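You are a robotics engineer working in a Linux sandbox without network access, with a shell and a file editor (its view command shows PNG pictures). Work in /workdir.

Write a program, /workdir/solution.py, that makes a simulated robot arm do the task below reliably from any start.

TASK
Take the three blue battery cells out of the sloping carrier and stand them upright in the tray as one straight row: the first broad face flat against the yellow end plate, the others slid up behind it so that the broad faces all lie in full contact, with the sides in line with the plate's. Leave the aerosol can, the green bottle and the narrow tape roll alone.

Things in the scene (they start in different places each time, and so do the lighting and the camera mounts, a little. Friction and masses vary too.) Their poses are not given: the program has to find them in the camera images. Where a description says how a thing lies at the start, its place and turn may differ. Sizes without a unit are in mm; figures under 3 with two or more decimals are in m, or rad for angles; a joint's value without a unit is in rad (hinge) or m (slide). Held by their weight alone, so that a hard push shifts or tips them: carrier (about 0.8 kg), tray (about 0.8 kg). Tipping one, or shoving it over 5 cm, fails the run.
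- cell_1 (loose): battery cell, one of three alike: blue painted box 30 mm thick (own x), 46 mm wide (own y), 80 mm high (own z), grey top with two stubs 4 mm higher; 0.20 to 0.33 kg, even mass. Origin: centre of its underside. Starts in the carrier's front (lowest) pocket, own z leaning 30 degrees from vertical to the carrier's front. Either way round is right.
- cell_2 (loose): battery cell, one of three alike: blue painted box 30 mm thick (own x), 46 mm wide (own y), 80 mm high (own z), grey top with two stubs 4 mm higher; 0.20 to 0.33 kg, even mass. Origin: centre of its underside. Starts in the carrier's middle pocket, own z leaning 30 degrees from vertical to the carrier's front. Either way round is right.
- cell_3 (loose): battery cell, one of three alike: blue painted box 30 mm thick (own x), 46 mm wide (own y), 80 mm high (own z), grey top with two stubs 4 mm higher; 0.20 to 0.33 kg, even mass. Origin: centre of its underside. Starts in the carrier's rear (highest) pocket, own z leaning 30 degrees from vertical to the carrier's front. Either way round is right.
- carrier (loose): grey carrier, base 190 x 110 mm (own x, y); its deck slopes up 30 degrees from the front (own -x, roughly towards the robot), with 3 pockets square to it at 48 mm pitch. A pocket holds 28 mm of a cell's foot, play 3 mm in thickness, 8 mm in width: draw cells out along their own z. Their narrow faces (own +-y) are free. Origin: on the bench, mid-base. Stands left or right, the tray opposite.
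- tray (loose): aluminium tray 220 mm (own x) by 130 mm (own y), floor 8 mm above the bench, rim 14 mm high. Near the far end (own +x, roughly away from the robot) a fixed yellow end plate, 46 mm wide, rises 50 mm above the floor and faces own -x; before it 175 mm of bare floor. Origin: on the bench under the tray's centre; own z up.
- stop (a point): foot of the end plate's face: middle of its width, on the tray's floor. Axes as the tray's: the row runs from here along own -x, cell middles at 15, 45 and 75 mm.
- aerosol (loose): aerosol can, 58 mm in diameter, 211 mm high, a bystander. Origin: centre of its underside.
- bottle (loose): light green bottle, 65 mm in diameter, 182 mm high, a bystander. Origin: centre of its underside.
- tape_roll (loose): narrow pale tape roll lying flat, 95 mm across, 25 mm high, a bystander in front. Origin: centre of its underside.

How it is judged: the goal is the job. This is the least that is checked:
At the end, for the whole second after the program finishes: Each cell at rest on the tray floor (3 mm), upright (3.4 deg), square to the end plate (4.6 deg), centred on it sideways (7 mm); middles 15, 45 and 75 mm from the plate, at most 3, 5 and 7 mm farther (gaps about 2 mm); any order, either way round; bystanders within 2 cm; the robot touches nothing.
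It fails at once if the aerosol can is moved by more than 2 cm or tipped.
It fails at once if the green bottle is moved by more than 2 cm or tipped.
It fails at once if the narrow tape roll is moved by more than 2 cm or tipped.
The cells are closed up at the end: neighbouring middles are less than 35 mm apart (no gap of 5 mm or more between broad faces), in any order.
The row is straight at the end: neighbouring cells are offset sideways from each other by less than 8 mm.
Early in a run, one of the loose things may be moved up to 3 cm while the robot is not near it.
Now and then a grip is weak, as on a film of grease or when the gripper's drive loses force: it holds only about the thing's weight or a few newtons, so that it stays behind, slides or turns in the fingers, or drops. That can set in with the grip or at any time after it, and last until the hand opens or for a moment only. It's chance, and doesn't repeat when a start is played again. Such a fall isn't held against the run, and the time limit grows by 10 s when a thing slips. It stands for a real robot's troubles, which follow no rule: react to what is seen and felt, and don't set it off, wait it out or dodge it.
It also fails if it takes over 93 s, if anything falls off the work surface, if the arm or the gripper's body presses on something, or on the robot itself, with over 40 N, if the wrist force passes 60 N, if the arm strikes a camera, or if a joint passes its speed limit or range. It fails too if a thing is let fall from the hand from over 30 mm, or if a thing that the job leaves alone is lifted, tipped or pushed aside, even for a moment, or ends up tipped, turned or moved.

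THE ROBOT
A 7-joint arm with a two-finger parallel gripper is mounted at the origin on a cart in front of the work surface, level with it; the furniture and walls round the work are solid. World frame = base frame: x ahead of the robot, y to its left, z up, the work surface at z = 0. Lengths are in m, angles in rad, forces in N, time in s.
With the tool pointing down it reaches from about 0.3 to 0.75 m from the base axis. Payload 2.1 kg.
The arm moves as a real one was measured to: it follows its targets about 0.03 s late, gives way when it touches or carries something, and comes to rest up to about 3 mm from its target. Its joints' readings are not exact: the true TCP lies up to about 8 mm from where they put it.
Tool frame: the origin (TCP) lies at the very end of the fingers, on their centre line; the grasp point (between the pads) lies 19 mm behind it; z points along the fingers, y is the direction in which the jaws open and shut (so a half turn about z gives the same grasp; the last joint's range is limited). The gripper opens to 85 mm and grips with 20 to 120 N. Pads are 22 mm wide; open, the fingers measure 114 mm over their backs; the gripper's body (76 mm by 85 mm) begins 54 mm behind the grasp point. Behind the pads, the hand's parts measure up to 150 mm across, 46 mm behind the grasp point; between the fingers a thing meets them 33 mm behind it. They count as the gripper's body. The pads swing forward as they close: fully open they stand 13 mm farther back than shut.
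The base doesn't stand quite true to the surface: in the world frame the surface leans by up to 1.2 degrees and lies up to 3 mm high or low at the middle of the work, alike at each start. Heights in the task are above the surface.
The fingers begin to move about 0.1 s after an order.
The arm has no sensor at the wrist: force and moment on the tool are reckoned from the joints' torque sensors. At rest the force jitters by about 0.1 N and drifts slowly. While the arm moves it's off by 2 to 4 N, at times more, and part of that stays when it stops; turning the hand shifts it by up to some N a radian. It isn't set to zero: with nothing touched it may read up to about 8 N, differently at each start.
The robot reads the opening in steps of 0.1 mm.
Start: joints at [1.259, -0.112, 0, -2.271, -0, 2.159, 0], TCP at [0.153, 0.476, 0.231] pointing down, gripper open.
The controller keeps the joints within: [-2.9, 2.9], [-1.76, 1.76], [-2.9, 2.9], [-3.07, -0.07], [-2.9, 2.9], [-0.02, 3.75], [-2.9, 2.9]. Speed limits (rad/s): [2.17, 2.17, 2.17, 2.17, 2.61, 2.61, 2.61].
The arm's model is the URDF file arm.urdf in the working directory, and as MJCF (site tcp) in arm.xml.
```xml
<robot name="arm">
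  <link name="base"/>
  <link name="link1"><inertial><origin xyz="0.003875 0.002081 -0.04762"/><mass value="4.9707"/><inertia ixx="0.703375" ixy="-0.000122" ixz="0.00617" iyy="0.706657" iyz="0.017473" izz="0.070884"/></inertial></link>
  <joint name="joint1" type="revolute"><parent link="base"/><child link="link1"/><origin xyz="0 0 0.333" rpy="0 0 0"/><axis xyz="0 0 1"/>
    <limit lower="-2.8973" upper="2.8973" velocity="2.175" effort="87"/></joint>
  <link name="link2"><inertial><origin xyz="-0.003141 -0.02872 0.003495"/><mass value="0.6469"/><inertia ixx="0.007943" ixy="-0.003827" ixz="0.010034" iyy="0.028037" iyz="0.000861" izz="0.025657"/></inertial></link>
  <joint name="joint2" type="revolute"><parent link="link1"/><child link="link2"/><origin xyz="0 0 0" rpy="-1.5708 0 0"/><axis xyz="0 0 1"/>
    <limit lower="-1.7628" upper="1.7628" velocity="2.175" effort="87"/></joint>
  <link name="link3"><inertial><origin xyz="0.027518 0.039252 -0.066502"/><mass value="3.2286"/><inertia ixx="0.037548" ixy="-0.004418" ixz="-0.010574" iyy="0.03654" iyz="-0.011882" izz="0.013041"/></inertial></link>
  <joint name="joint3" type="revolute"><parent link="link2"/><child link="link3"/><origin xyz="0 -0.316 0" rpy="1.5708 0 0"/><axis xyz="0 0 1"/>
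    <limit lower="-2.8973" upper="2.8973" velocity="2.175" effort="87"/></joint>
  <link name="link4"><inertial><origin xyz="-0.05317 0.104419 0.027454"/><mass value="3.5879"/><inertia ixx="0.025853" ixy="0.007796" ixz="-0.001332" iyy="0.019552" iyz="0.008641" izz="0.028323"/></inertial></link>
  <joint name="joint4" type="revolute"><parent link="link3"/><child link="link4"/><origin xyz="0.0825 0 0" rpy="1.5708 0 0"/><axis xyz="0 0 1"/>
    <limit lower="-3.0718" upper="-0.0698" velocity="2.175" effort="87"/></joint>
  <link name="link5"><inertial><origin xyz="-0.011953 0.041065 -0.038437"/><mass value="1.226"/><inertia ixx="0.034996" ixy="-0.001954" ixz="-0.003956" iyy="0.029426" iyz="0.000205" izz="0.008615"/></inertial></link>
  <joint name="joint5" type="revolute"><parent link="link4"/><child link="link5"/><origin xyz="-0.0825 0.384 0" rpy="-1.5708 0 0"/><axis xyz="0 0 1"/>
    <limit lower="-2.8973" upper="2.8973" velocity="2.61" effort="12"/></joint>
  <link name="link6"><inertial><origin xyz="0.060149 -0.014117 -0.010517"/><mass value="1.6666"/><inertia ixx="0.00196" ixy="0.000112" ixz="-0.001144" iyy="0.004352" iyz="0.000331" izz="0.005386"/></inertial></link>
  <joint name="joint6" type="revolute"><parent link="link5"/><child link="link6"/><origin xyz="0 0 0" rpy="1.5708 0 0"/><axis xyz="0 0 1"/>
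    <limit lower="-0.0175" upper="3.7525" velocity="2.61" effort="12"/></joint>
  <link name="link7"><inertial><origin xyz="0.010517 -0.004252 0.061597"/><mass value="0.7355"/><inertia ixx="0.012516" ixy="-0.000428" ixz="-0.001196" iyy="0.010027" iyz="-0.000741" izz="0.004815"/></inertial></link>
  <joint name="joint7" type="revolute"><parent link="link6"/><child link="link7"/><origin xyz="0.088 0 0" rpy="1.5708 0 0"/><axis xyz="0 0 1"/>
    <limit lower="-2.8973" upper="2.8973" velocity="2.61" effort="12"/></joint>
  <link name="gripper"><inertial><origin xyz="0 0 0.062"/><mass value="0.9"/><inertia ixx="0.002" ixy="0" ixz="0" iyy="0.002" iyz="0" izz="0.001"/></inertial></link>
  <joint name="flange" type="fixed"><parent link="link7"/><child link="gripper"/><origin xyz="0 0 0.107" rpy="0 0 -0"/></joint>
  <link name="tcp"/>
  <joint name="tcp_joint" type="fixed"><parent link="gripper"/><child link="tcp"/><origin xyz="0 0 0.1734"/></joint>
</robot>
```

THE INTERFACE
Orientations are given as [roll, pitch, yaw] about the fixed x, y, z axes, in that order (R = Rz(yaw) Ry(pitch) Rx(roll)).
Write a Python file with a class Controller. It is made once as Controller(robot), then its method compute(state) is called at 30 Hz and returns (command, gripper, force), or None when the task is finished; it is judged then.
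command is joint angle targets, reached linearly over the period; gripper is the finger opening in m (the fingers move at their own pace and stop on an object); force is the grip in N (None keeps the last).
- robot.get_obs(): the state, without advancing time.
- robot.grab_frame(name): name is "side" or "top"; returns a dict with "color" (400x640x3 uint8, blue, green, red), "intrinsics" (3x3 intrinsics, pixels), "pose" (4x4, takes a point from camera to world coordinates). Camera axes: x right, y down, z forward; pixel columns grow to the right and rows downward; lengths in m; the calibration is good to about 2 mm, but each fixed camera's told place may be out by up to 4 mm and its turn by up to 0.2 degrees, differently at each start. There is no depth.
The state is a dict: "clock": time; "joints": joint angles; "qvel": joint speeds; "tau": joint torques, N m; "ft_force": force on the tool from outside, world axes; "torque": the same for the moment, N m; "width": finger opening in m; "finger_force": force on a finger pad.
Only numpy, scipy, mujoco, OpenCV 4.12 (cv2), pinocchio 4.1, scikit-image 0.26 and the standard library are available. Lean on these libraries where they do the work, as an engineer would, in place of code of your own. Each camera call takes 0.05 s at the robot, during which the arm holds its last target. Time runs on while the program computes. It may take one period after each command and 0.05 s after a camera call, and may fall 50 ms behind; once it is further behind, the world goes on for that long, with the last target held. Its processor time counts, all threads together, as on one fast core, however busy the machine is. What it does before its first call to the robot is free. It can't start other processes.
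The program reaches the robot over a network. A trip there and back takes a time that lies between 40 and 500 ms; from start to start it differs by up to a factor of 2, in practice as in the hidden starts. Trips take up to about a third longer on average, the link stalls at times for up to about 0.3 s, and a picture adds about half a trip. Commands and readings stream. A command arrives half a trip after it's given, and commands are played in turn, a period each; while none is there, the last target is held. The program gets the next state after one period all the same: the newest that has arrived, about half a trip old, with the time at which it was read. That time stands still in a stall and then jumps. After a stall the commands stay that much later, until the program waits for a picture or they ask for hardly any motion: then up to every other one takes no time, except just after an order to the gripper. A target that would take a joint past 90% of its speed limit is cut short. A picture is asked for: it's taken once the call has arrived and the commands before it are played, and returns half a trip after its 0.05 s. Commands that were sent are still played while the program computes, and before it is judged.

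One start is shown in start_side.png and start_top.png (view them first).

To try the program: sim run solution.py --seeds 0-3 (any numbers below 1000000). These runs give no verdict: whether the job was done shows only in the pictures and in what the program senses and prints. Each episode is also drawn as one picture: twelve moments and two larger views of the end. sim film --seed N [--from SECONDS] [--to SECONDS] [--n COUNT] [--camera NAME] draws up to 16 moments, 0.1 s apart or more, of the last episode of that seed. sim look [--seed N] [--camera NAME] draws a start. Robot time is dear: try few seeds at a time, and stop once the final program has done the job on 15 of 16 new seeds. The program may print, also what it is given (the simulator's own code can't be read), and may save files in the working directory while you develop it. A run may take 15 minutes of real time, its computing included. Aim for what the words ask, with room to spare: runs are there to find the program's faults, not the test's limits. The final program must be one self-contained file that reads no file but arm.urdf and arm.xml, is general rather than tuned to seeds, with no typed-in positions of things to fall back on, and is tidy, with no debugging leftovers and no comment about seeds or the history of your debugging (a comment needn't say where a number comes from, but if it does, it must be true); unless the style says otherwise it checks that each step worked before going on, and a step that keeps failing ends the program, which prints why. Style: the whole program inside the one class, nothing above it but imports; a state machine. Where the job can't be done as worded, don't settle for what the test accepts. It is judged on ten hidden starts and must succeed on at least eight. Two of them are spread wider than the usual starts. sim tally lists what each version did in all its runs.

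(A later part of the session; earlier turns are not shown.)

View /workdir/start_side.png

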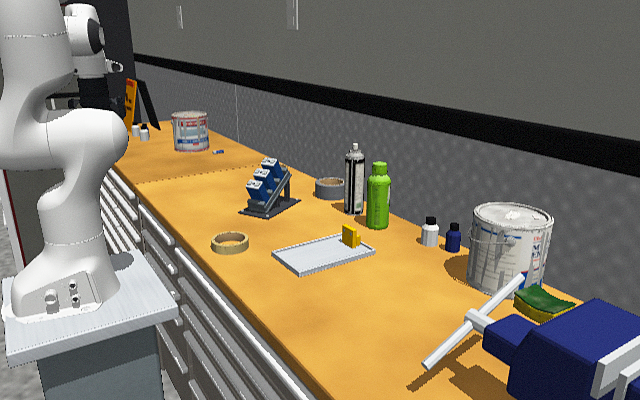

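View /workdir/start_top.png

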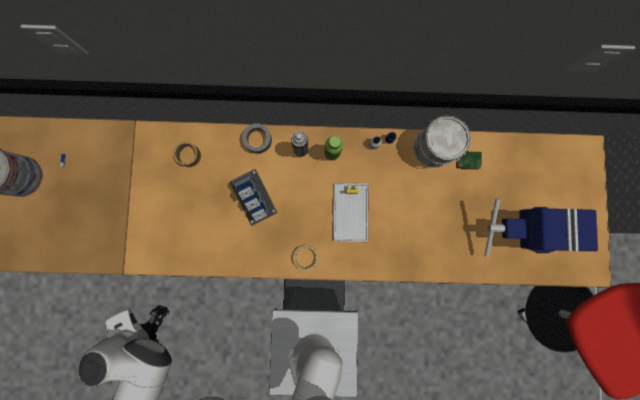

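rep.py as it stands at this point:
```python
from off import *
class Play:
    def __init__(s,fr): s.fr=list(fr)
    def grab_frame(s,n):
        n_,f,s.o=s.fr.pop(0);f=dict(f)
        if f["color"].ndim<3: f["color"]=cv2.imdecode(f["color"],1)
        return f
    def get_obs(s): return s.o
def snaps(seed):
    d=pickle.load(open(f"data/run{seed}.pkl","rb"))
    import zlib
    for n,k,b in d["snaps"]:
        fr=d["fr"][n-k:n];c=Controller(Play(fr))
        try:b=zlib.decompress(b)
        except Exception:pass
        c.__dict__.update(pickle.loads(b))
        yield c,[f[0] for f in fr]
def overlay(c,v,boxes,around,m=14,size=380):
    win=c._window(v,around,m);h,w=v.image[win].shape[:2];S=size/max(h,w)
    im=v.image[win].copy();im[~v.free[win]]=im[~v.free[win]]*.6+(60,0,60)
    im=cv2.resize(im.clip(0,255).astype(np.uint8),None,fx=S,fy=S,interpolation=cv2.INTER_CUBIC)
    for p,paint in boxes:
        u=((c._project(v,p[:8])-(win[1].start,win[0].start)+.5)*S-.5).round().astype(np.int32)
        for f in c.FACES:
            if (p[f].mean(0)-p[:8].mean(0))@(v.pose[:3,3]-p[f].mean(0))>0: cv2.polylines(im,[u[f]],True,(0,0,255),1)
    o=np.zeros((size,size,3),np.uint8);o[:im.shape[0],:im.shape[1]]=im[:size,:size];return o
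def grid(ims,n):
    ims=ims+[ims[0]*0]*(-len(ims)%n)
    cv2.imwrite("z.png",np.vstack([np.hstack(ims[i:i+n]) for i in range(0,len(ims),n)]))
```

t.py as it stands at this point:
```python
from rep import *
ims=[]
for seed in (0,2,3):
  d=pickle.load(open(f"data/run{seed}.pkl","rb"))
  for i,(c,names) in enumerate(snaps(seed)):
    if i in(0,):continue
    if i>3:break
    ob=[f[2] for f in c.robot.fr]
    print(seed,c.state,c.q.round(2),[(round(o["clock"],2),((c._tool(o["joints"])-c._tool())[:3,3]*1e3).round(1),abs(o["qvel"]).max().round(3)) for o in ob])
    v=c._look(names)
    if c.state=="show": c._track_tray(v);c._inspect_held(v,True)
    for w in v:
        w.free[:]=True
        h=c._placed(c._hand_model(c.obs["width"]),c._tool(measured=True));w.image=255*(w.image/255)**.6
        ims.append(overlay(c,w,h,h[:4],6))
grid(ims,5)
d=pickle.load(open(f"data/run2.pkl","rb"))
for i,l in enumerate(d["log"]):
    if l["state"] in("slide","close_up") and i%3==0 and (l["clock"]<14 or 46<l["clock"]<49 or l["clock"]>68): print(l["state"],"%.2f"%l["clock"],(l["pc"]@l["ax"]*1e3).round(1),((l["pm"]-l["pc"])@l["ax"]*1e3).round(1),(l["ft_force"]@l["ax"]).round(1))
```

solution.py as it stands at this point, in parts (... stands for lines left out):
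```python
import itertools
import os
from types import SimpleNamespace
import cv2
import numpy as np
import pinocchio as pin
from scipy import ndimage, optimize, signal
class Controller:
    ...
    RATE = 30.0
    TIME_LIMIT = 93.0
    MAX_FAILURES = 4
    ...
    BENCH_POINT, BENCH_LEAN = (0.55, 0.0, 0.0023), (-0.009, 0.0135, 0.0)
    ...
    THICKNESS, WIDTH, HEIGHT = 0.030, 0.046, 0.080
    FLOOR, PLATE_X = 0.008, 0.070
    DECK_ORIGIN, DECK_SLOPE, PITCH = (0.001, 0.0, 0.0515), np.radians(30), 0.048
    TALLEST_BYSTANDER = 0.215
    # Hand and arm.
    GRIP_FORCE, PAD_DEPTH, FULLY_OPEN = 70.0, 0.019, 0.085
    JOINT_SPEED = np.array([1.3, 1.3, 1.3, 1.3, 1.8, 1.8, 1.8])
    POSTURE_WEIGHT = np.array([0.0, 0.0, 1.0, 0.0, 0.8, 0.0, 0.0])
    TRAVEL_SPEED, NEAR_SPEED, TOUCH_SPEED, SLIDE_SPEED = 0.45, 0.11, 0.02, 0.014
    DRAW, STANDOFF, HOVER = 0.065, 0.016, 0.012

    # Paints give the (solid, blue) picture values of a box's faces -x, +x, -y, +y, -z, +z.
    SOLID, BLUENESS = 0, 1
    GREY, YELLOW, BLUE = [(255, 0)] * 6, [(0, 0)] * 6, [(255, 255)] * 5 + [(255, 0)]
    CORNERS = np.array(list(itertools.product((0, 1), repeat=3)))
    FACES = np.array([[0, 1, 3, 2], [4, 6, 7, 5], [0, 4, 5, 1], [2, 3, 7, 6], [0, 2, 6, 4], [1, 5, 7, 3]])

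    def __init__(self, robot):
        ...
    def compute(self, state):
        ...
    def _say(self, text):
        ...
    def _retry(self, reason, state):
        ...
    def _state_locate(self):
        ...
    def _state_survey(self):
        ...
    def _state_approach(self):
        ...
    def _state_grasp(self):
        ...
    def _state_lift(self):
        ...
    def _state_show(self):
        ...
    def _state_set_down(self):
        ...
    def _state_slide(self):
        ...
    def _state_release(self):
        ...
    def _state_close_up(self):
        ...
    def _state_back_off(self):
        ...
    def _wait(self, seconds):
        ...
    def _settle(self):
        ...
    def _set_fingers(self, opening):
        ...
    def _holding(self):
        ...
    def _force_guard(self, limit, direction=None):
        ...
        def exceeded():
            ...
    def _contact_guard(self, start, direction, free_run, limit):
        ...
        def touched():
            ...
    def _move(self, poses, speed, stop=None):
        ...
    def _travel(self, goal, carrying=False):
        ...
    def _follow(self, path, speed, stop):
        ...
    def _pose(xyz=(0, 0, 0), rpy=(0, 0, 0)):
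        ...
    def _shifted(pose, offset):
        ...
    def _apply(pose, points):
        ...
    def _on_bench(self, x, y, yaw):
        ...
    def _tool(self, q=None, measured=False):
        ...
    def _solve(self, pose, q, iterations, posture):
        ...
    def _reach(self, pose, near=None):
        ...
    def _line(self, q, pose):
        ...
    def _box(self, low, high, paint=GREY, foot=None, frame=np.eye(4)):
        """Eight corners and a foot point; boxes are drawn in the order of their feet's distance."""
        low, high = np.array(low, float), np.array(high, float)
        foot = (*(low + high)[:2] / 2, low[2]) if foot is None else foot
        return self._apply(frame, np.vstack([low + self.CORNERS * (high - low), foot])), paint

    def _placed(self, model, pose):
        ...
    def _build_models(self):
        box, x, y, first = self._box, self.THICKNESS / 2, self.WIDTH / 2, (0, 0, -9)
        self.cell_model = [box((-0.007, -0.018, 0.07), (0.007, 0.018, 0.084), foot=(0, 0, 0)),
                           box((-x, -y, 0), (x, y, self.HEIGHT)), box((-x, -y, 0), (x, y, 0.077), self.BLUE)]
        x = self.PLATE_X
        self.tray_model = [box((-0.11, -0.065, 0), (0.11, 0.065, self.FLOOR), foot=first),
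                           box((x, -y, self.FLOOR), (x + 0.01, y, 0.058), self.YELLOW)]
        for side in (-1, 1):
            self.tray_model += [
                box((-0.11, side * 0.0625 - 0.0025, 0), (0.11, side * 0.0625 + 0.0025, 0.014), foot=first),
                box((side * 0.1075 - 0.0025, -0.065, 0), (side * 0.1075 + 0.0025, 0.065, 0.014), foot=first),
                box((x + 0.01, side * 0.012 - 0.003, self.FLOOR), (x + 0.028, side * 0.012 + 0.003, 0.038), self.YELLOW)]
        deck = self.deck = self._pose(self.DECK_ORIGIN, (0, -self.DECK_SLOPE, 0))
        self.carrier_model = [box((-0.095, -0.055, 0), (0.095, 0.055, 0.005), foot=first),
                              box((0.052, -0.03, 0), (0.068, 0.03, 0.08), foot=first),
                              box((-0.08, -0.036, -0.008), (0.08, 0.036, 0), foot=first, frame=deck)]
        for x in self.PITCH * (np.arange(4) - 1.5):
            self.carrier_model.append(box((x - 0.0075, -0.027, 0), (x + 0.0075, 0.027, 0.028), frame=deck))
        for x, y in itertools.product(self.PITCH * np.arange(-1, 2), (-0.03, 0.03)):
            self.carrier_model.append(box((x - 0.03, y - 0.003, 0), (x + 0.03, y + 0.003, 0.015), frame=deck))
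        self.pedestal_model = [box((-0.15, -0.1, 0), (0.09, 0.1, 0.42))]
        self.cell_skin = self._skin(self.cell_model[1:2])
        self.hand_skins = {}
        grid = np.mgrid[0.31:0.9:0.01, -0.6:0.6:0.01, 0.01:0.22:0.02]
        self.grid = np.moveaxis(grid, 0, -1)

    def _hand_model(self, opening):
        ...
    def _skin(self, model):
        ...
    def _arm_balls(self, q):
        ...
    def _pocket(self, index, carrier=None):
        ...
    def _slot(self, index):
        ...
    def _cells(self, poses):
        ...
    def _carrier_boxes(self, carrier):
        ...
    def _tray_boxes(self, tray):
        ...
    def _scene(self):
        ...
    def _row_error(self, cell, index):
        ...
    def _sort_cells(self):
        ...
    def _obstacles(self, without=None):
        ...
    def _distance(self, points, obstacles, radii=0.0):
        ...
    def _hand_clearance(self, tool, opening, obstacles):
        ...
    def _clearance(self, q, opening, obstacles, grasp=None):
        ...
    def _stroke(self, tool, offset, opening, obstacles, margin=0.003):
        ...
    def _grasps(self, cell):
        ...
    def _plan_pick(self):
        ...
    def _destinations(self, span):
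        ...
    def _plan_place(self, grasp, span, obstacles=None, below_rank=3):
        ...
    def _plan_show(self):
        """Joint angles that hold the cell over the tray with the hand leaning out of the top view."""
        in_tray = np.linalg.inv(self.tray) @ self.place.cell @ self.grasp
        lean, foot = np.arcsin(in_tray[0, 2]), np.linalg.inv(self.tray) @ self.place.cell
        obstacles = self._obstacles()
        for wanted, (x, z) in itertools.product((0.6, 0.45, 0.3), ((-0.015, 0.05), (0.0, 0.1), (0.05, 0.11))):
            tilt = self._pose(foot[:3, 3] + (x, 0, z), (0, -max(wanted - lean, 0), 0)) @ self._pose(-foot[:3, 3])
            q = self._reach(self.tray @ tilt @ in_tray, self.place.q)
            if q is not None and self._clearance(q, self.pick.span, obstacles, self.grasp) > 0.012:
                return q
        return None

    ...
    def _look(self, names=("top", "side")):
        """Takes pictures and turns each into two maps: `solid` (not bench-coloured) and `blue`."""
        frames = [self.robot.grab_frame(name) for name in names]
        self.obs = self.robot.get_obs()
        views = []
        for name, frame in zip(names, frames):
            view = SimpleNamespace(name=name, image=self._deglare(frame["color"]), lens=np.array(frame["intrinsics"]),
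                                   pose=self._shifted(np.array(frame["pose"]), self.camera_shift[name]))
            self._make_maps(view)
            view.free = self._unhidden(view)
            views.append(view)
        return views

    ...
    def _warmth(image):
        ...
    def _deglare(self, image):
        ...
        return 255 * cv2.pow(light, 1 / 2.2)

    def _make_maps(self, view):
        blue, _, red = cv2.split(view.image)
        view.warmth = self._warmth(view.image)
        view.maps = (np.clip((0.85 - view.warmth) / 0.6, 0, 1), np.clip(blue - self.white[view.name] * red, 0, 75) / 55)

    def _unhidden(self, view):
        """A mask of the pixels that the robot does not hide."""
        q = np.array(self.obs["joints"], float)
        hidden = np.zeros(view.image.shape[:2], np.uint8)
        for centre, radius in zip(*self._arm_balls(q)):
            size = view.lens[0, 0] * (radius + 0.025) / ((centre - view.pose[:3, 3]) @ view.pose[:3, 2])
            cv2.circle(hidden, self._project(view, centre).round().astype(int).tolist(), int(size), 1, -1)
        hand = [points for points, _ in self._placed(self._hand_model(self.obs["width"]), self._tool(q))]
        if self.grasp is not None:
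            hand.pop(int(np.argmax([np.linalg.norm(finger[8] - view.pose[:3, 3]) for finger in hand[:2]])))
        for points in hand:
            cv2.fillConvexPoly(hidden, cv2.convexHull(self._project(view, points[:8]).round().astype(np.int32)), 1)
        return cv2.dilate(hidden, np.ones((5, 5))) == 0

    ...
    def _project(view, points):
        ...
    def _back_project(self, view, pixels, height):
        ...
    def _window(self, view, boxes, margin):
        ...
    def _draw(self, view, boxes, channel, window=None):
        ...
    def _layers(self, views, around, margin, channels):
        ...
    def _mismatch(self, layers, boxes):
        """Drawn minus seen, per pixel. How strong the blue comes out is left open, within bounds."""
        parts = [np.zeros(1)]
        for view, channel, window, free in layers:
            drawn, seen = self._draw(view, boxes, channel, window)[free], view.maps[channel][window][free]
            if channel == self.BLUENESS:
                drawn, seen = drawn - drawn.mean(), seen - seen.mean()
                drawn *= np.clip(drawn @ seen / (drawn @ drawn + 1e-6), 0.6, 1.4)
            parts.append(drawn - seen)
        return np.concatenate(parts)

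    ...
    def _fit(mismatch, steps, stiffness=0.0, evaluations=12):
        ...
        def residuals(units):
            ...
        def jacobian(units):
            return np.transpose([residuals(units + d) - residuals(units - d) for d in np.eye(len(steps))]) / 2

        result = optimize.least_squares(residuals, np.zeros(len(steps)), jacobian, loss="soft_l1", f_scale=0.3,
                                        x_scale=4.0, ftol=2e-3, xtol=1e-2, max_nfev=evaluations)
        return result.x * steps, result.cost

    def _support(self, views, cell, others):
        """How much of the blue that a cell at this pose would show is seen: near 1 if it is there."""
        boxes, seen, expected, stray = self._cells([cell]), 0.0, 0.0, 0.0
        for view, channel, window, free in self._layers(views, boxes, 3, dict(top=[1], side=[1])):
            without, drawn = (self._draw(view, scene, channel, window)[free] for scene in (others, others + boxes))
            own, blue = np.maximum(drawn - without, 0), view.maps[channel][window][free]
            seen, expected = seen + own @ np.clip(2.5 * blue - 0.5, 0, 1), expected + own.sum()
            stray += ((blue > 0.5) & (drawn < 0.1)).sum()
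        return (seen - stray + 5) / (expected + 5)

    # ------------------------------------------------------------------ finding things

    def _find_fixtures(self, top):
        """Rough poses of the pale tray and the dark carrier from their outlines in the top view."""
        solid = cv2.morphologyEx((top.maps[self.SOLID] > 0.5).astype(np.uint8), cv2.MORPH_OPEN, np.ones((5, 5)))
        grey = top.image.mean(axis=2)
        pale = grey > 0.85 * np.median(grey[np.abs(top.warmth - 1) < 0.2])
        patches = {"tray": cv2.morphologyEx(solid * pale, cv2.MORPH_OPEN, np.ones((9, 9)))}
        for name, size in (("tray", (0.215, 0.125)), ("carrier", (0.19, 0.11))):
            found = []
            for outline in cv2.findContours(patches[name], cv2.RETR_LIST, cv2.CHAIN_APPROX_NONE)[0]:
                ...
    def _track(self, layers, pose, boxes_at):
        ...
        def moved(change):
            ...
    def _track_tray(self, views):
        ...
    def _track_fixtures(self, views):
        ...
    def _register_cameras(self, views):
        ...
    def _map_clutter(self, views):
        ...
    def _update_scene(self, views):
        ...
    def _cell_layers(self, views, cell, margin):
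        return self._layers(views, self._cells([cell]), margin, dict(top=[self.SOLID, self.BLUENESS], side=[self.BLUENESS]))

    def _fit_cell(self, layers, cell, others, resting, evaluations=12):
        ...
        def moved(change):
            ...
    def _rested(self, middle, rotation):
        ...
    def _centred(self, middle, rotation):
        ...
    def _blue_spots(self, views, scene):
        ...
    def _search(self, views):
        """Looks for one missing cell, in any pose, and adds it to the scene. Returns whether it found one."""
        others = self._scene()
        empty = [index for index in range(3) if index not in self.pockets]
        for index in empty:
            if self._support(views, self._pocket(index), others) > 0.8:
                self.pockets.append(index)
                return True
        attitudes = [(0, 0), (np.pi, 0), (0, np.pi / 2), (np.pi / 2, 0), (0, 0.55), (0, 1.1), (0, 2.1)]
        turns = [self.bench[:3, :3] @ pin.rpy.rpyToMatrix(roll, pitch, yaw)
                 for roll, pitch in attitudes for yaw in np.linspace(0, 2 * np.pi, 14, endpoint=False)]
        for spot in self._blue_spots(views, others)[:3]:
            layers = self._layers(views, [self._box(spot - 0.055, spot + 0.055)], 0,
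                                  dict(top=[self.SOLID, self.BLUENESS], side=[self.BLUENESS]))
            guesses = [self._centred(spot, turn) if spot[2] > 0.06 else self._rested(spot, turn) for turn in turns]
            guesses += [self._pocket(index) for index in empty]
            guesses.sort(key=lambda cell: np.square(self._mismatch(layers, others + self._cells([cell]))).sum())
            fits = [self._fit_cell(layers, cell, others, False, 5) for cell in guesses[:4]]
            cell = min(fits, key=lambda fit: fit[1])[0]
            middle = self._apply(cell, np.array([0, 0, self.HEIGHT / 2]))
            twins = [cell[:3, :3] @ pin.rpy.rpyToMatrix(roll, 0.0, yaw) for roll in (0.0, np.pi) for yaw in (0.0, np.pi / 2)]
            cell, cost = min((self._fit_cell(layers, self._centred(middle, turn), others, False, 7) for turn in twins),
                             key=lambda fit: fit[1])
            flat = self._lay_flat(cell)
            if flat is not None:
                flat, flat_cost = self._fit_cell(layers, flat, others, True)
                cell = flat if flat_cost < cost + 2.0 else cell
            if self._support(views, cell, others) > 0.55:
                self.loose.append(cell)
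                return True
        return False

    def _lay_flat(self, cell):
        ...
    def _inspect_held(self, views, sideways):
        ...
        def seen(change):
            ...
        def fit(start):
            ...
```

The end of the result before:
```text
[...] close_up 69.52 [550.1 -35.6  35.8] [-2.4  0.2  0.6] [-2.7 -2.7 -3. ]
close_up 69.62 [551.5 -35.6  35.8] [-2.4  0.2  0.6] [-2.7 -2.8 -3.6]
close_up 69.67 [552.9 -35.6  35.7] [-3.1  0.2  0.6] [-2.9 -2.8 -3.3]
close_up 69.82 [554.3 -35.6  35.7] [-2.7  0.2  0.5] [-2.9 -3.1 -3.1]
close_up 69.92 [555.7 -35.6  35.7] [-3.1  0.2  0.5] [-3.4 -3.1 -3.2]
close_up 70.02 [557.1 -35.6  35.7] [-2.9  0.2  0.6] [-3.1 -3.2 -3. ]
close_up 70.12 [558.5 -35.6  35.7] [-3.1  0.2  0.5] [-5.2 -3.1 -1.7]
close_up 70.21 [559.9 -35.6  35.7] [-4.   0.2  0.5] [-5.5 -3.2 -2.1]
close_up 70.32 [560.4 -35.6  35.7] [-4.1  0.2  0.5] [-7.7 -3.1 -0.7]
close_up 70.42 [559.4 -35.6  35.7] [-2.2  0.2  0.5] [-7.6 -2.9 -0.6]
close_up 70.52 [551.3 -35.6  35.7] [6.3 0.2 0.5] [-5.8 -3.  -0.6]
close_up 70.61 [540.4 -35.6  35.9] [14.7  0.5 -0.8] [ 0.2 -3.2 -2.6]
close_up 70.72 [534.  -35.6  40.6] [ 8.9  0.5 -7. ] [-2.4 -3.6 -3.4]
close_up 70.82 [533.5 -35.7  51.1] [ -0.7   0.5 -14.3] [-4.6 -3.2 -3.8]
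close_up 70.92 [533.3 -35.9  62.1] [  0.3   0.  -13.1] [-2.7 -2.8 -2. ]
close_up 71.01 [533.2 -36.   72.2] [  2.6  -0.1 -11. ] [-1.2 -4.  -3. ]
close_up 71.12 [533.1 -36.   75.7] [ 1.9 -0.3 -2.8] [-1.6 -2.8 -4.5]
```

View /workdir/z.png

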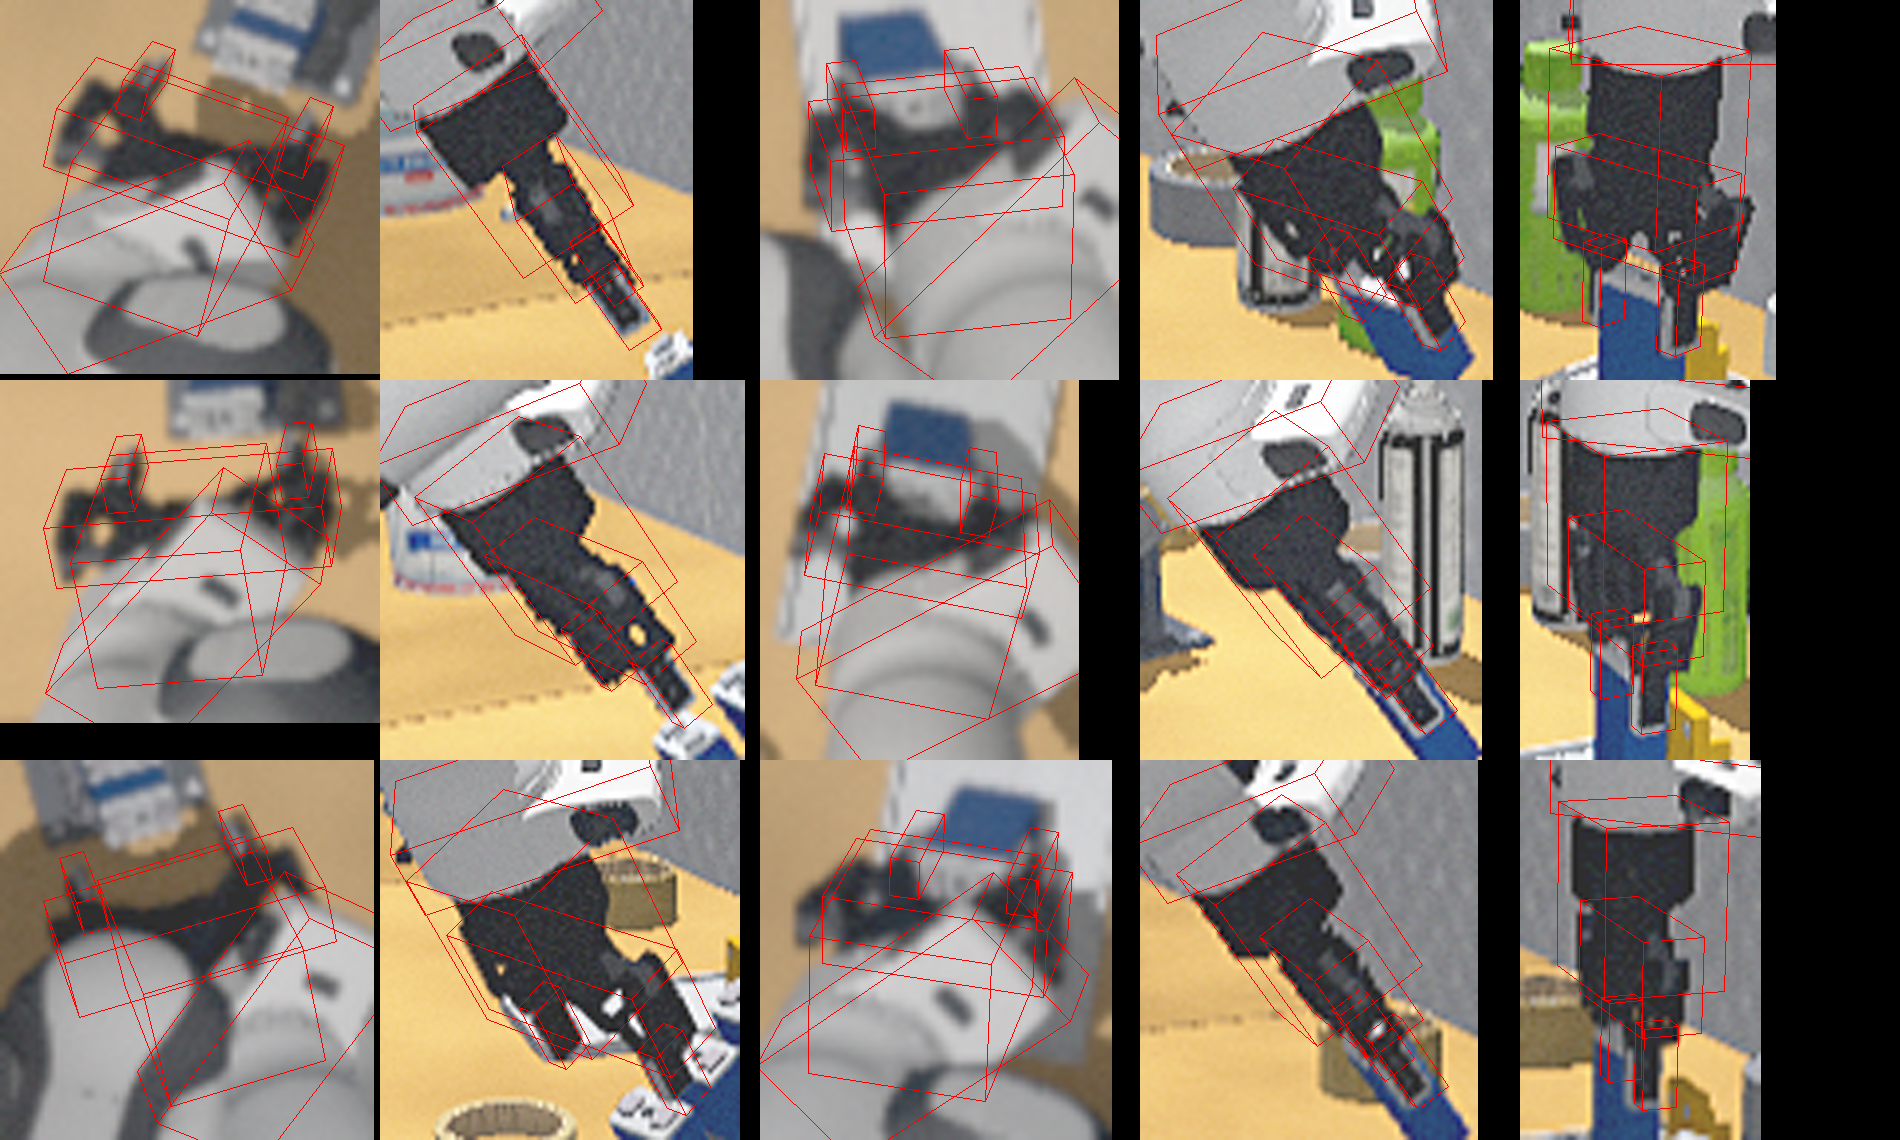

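```bash
cd /workdir; cat > ed.py <<'E'
s=open("solution.py").read()
def rep(a,b,n=1):
    global s
    assert s.count(a)==n,(a,s.count(a)); s=s.replace(a,b)
def between(a,b,new):
    global s
    i=s.index(a);j=s.index(b,i);s=s[:i]+new+s[j:]
def save(): open("solution.py","w").write(s)
E
python - <<'E'
from ed import *
between("    # Paints give","    CORNERS",'''    # Paints give the values in the three maps of a box's faces -x, +x, -y, +y, -z, +z.
    SOLID, BLUENESS, DARKNESS = 0, 1, 2
    PALE, GREY, YELLOW = [(255, 0, 0)] * 6, [(255, 0, 180)] * 6, [(0, 0, 0)] * 6
    BLUE = [(255, 255, 255)] * 5 + PALE[:1]
''')
between("        self.cell_model = [","        deck = self.deck",'''        self.cell_model = [box((-0.007, -0.018, 0.07), (0.007, 0.018, 0.084), self.PALE, (0, 0, 0)),
                           box((-x, -y, 0), (x, y, self.HEIGHT), self.PALE), box((-x, -y, 0), (x, y, 0.077), self.BLUE)]
        x = self.PLATE_X
        self.tray_model = [box((-0.11, -0.065, 0), (0.11, 0.065, self.FLOOR), self.PALE, first),
                           box((x, -y, self.FLOOR), (x + 0.01, y, 0.058), self.YELLOW)]
        for side in (-1, 1):
            self.tray_model += [
                box((-0.11, side * 0.06, 0), (0.11, side * 0.065, 0.014), self.PALE, first),
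                box((side * 0.105, -0.065, 0), (side * 0.11, 0.065, 0.014), self.PALE, first),
                box((x + 0.01, side * 0.009, self.FLOOR), (x + 0.028, side * 0.015, 0.038), self.YELLOW)]
''')
rep("low, high = np.array(low, float), np.array(high, float)","low, high = np.sort([low, high], axis=0)")
between("        view.maps = (np.clip","\n    def _unhidden",'''        lit = 0.85 * np.median(red[::4, ::4][view.warmth[::4, ::4] > 0.8])
        view.maps = (np.clip((0.85 - view.warmth) / 0.6, 0, 1),
                     np.clip(blue - self.white[view.name] * red, 0, 75) / 55,
                     np.clip((lit - red) / (lit - 20), 0, 1))
''')
rep("two maps: `solid` (not bench-coloured) and `blue`","three maps: solid (not bench-coloured), blue and dark")
rep("if channel == self.BLUENESS:\n","if channel != self.SOLID:\n")
rep("How strong the blue comes out is left open","The contrast of the blue and dark maps is left open")
rep('''        return self._layers(views, self._cells([cell]), margin, dict(top=[self.SOLID, self.BLUENESS], side=[self.BLUENESS]))''','''        return self._layers(views, self._cells([cell]), margin, self.CELL_MAPS)''')
rep('''0,
                                  dict(top=[self.SOLID, self.BLUENESS], side=[self.BLUENESS]))''','''0, self.CELL_MAPS)''')
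rep("    CORNERS =",'''    CELL_MAPS = {"top": [SOLID, BLUENESS, DARKNESS], "side": [BLUENESS]}
    CORNERS =''')
between("    def _support","    # ------------------------------------------------------------------ finding",'''    def _support(self, views, cell, others):
        """How much of what a cell at this pose would show is seen: near 1 if it is there, or hidden."""
        boxes, seen, expected = self._cells([cell]), 0.0, 0.0
        for view, _, window, free in self._layers(views, boxes, 3, dict(top=[self.BLUENESS], side=[self.BLUENESS])):
            without, drawn = (self._draw(view, scene, self.BLUENESS, window)[free] for scene in (others, others + boxes))
            own, blue = np.maximum(drawn - without, 0), view.maps[self.BLUENESS][window][free]
            evidence = np.clip(2.5 * blue - 0.5, 0, 1)
            if view.name == "top":
                # From above, upright faces are slivers too thin to show colour, but they show dark.
                darker = view.maps[self.DARKNESS][window] - self._draw(view, others, self.DARKNESS, window)
                evidence = np.maximum(evidence, darker[free])
            seen += own @ np.minimum(evidence, own) - ((blue > 0.5) & (drawn < 0.1)).sum()
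            expected += own @ own
        return (seen + 3) / (expected + 3)

''')
rep("q = self._reach(self.tray @ tilt @ in_tray, self.place.q)","q = self._reach(self.tray @ tilt @ in_tray)")
save()
E
cat > t.py <<'E'
from rep import *
ims=[]
def fix(c):
    pass
for seed in (0,2,3):
  for i,(c,names) in enumerate(snaps(seed)):
    if c.state in("approach","survey") and (c.row or c.loose):
        v=c._look(names);c._track_fixtures(v)
        cells=c.row+c.loose;n=len(cells)
        c.row=[];c.loose=[c._slot(k) for k in range(n)];o=""
        for k in range(n):
            cell=c.loose.pop(0);oth=c._scene()
            r=[]
            for vv in (v[:1],v):
                f=c._fit_cell(c._cell_layers(vv,cell,6),cell,oth,True)[0];e=c._row_error(f,k)
                o+=" (%+.1f %+.1f %+.1f s%.2f)"%(e[0]*1e3,e[1]*1e3,np.degrees(e[2]),c._support(vv,f,oth))
            c.loose.append(f);o+=" |"
        print(seed,i,c.state,o)
        if len(ims)<20:
          b=c._cells(c.loose)[1::3];ims+=[overlay(c,w,b+c._tray_boxes(c.tray)[:2],b,8) for w in v]
grid(ims,5)
E
python t.py
```

View /workdir/z.png

```text
0 4 approach  (+0.9 -1.6 +4.9 s0.78) (+1.5 -1.5 -8.7 s0.94) |
0 7 approach  (+5.9 -3.2 +10.0 s0.78) (+6.6 -3.3 -0.6 s0.92) |
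0 12 approach  (+6.2 -1.3 -11.9 s0.76) (+6.5 -0.8 -23.9 s0.94) |
0 15 approach  (+3.2 -1.5 +8.3 s0.80) (+3.8 -1.0 +1.4 s0.93) |
0 18 approach  (+2.9 -1.3 +0.7 s0.87) (+3.9 -0.8 -3.7 s0.94) | (+0.7 -2.5 +2.1 s0.77) (+0.5 -3.7 -0.7 s0.93) |
2 4 approach  (+0.5 -4.4 +2.6 s0.79) (+0.5 -4.0 -6.3 s0.96) |
2 7 approach  (+1.4 -3.1 +6.8 s0.78) (+1.1 -2.3 -5.2 s0.95) |
2 10 approach  (+2.0 -2.7 +2.7 s0.86) (+2.7 -2.2 -1.3 s0.97) | (+0.3 -2.6 +2.3 s0.76) (-0.0 -2.9 -0.5 s0.96) |
2 13 survey  (+1.9 -2.7 +1.4 s0.87) (+2.8 -2.2 -0.9 s0.97) | (+1.3 -2.8 -0.4 s0.88) (+0.7 -2.6 -3.2 s0.97) | (+0.2 -2.0 +2.7 s0.74) (-0.4 -2.3 -1.8 s0.96) |
2 14 survey  (+1.3 -3.0 +1.2 s0.87) (+2.6 -2.5 -1.4 s0.97) | (+0.3 -2.6 +0.3 s0.92) (-0.8 -2.9 +0.5 s0.96) | (-0.4 -2.0 +2.2 s0.77) (-1.1 -2.4 -2.6 s0.96) |
3 4 approach  (+0.1 +5.5 -5.0 s0.76) (+0.1 +5.5 -5.0 s0.76) |
3 8 approach  (+2.1 +7.2 -2.1 s0.78) (+2.1 +7.2 -2.1 s0.78) |
3 12 approach  (+3.1 +7.5 -4.2 s0.78) (+3.1 +7.5 -4.2 s0.78) |
3 18 approach  (+1.0 +7.8 -6.3 s0.77) (+1.0 +7.8 -6.3 s0.77) |
```

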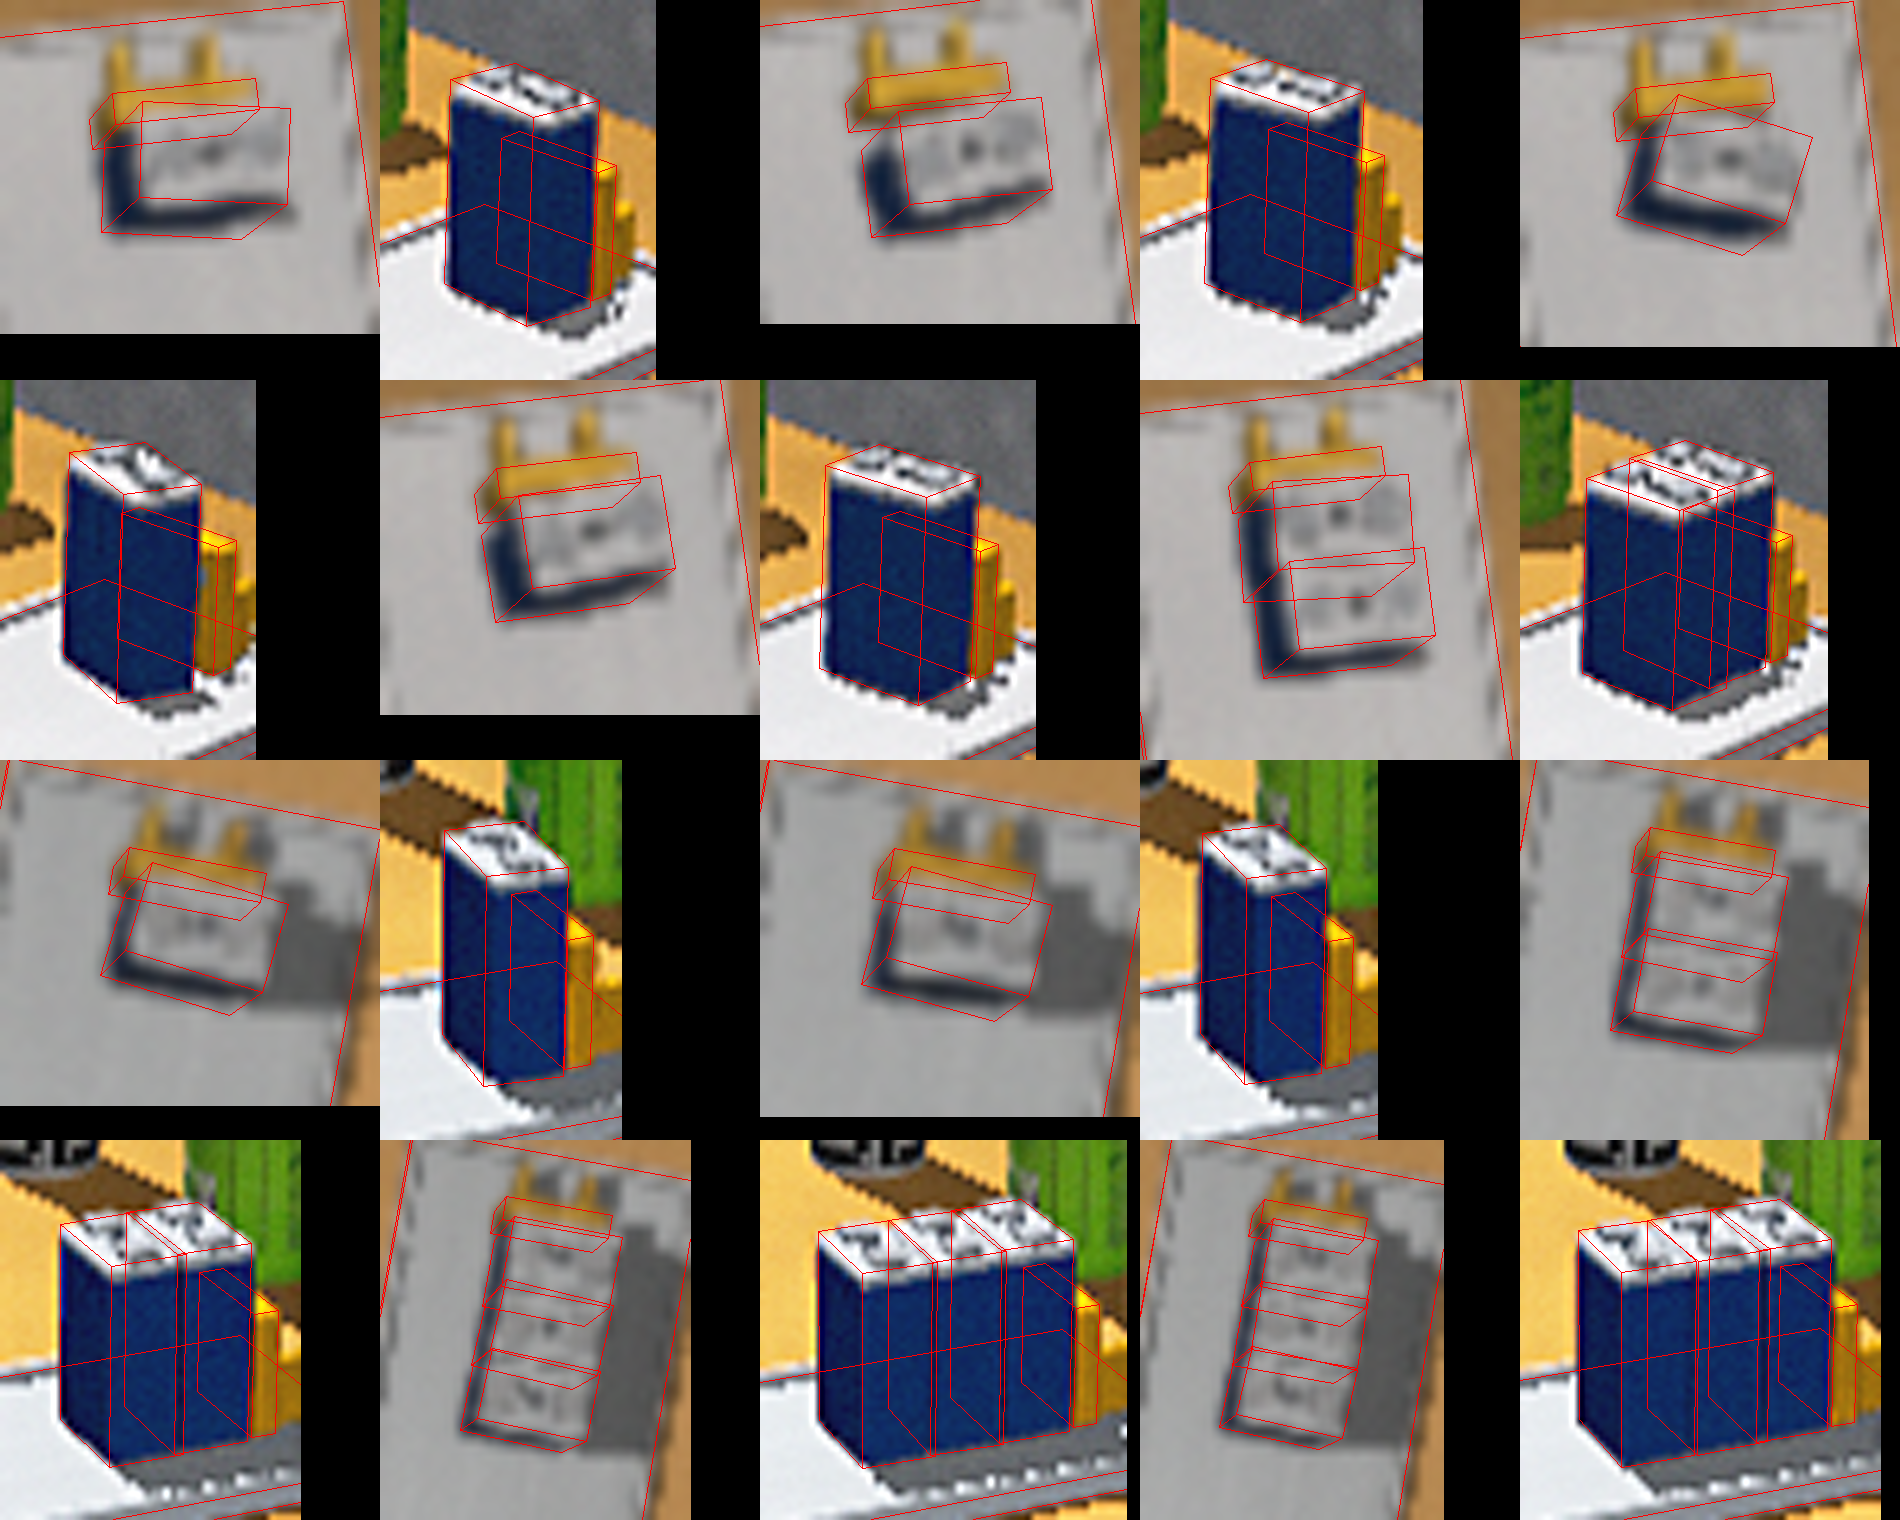

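```bash
cd /workdir; python - <<'E'
from ed import *
rep('''        view.maps = (np.clip((0.85''','''        # Orange cancels blue in a pixel on an edge, so there its share of blue is found between its neighbours.
        blueness = blue - self.white[view.name] * red
        least, most = np.minimum(cv2.erode(blueness, None), 0), cv2.dilate(blueness, None)
        blueness = np.where(most > 30, most * (blueness - least) / (most - least + 1e-3), blueness)
        view.maps = (np.clip((0.85''')
rep("np.clip(blue - self.white[view.name] * red, 0, 75) / 55","np.clip(blueness, 0, 75) / 55")
save()
E
cat > t2.py <<'E'
from rep import *
data=[]
for seed in (0,2,3):
  for i,(c,names) in enumerate(snaps(seed)):
    if c.state in("approach","survey") and (c.row or c.loose) and (seed,i) not in((0,12),):
        v=c._look(names);c._track_fixtures(v);data.append((seed,i,c,v,len(c.row+c.loose)))
for seed,i,c,v,n in data:
    o=""
    for maps,yawfree in ((dict(top=[1],side=[]),0),(dict(top=[2],side=[]),0),(dict(top=[1,2],side=[1]),0),(dict(top=[1,2],side=[1]),1)):
        c.row=[];c.loose=[]
        oth=c._scene();L=c._layers(v,c._cells([c._slot(k) for k in range(n)]),6,maps)
        f=lambda d:c._mismatch(L,oth+c._cells([c._slot(k)@c._pose((-d[0],d[1],0),(0,0,d[2]*yawfree)) for k in range(n)]))
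        d,_=c._fit(f,(.001,.001,.04),.02,30);o+=" (%+.1f %+.1f %+.1f)"%(d[0]*1e3,d[1]*1e3,np.degrees(d[2]))
    print(seed,i,n,o)
ims=[]
for seed,i,c,v,n in data[::4]:
  for w in v:
    b=c._cells([c._slot(k) for k in range(n)]);win=c._window(w,b,6)
    for ch in ((1,2) if w.name=="top" else (1,)):
      for m in (w.maps[ch][win],c._draw(w,c._scene()+b,ch,win)):ims.append(cv2.resize((m*180).astype(np.uint8),(300,300),interpolation=0))
grid(ims,6)
E
python t2.py
```

View /workdir/z.png

```text
0 4 1  (+0.1 -1.2 +0.0) (-0.0 -1.7 +0.0) (+0.6 -1.1 +0.0) (+0.8 -1.2 -7.8)
0 7 1  (+6.1 -2.7 +0.0) (+6.1 -3.4 +0.0) (+6.1 -3.1 +0.0) (+6.3 -3.1 +2.3)
0 15 1  (+2.7 -0.8 +0.0) (+2.8 -1.7 +0.0) (+3.5 -1.3 +0.0) (+3.4 -1.4 +1.0)
0 18 2  (+0.6 -1.6 +0.0) (+0.8 -2.0 +0.0) (+1.4 -1.8 +0.0) (+1.7 -1.7 -10.2)
2 4 1  (+0.3 -3.5 +0.0) (-0.3 -4.6 +0.0) (-0.0 -3.6 +0.0) (+0.2 -3.6 -4.4)
2 7 1  (+0.8 -1.6 +0.0) (+0.5 -2.9 +0.0) (+1.0 -2.6 +0.0) (+1.2 -2.8 -1.0)
2 10 2  (+0.5 -1.8 +0.0) (+0.2 -3.3 +0.0) (+0.7 -2.5 +0.0) (+0.6 -2.8 -3.0)
2 13 3  (+0.7 -2.0 +0.0) (+0.2 -2.6 +0.0) (+0.0 -2.3 +0.0) (+0.5 -2.6 -3.3)
2 14 3  (+0.3 -2.5 +0.0) (-0.4 -2.6 +0.0) (-0.4 -2.6 +0.0) (-0.2 -2.6 -5.7)
3 4 1  (+0.8 +5.2 +0.0) (-0.6 +5.4 +0.0) (-0.5 +5.5 +0.0) (-0.7 +5.5 -5.9)
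3 8 1  (+2.5 +7.0 +0.0) (+1.6 +6.8 +0.0) (+1.7 +7.0 +0.0) (+1.8 +7.0 -1.8)
3 12 1  (+4.3 +7.2 +0.0) (+2.8 +7.6 +0.0) (+3.3 +7.4 +0.0) (+2.8 +7.4 -3.6)
3 18 1  (+1.3 +7.4 +0.0) (+0.3 +7.8 +0.0) (+0.5 +7.6 +0.0) (+0.2 +7.8 -5.6)
```

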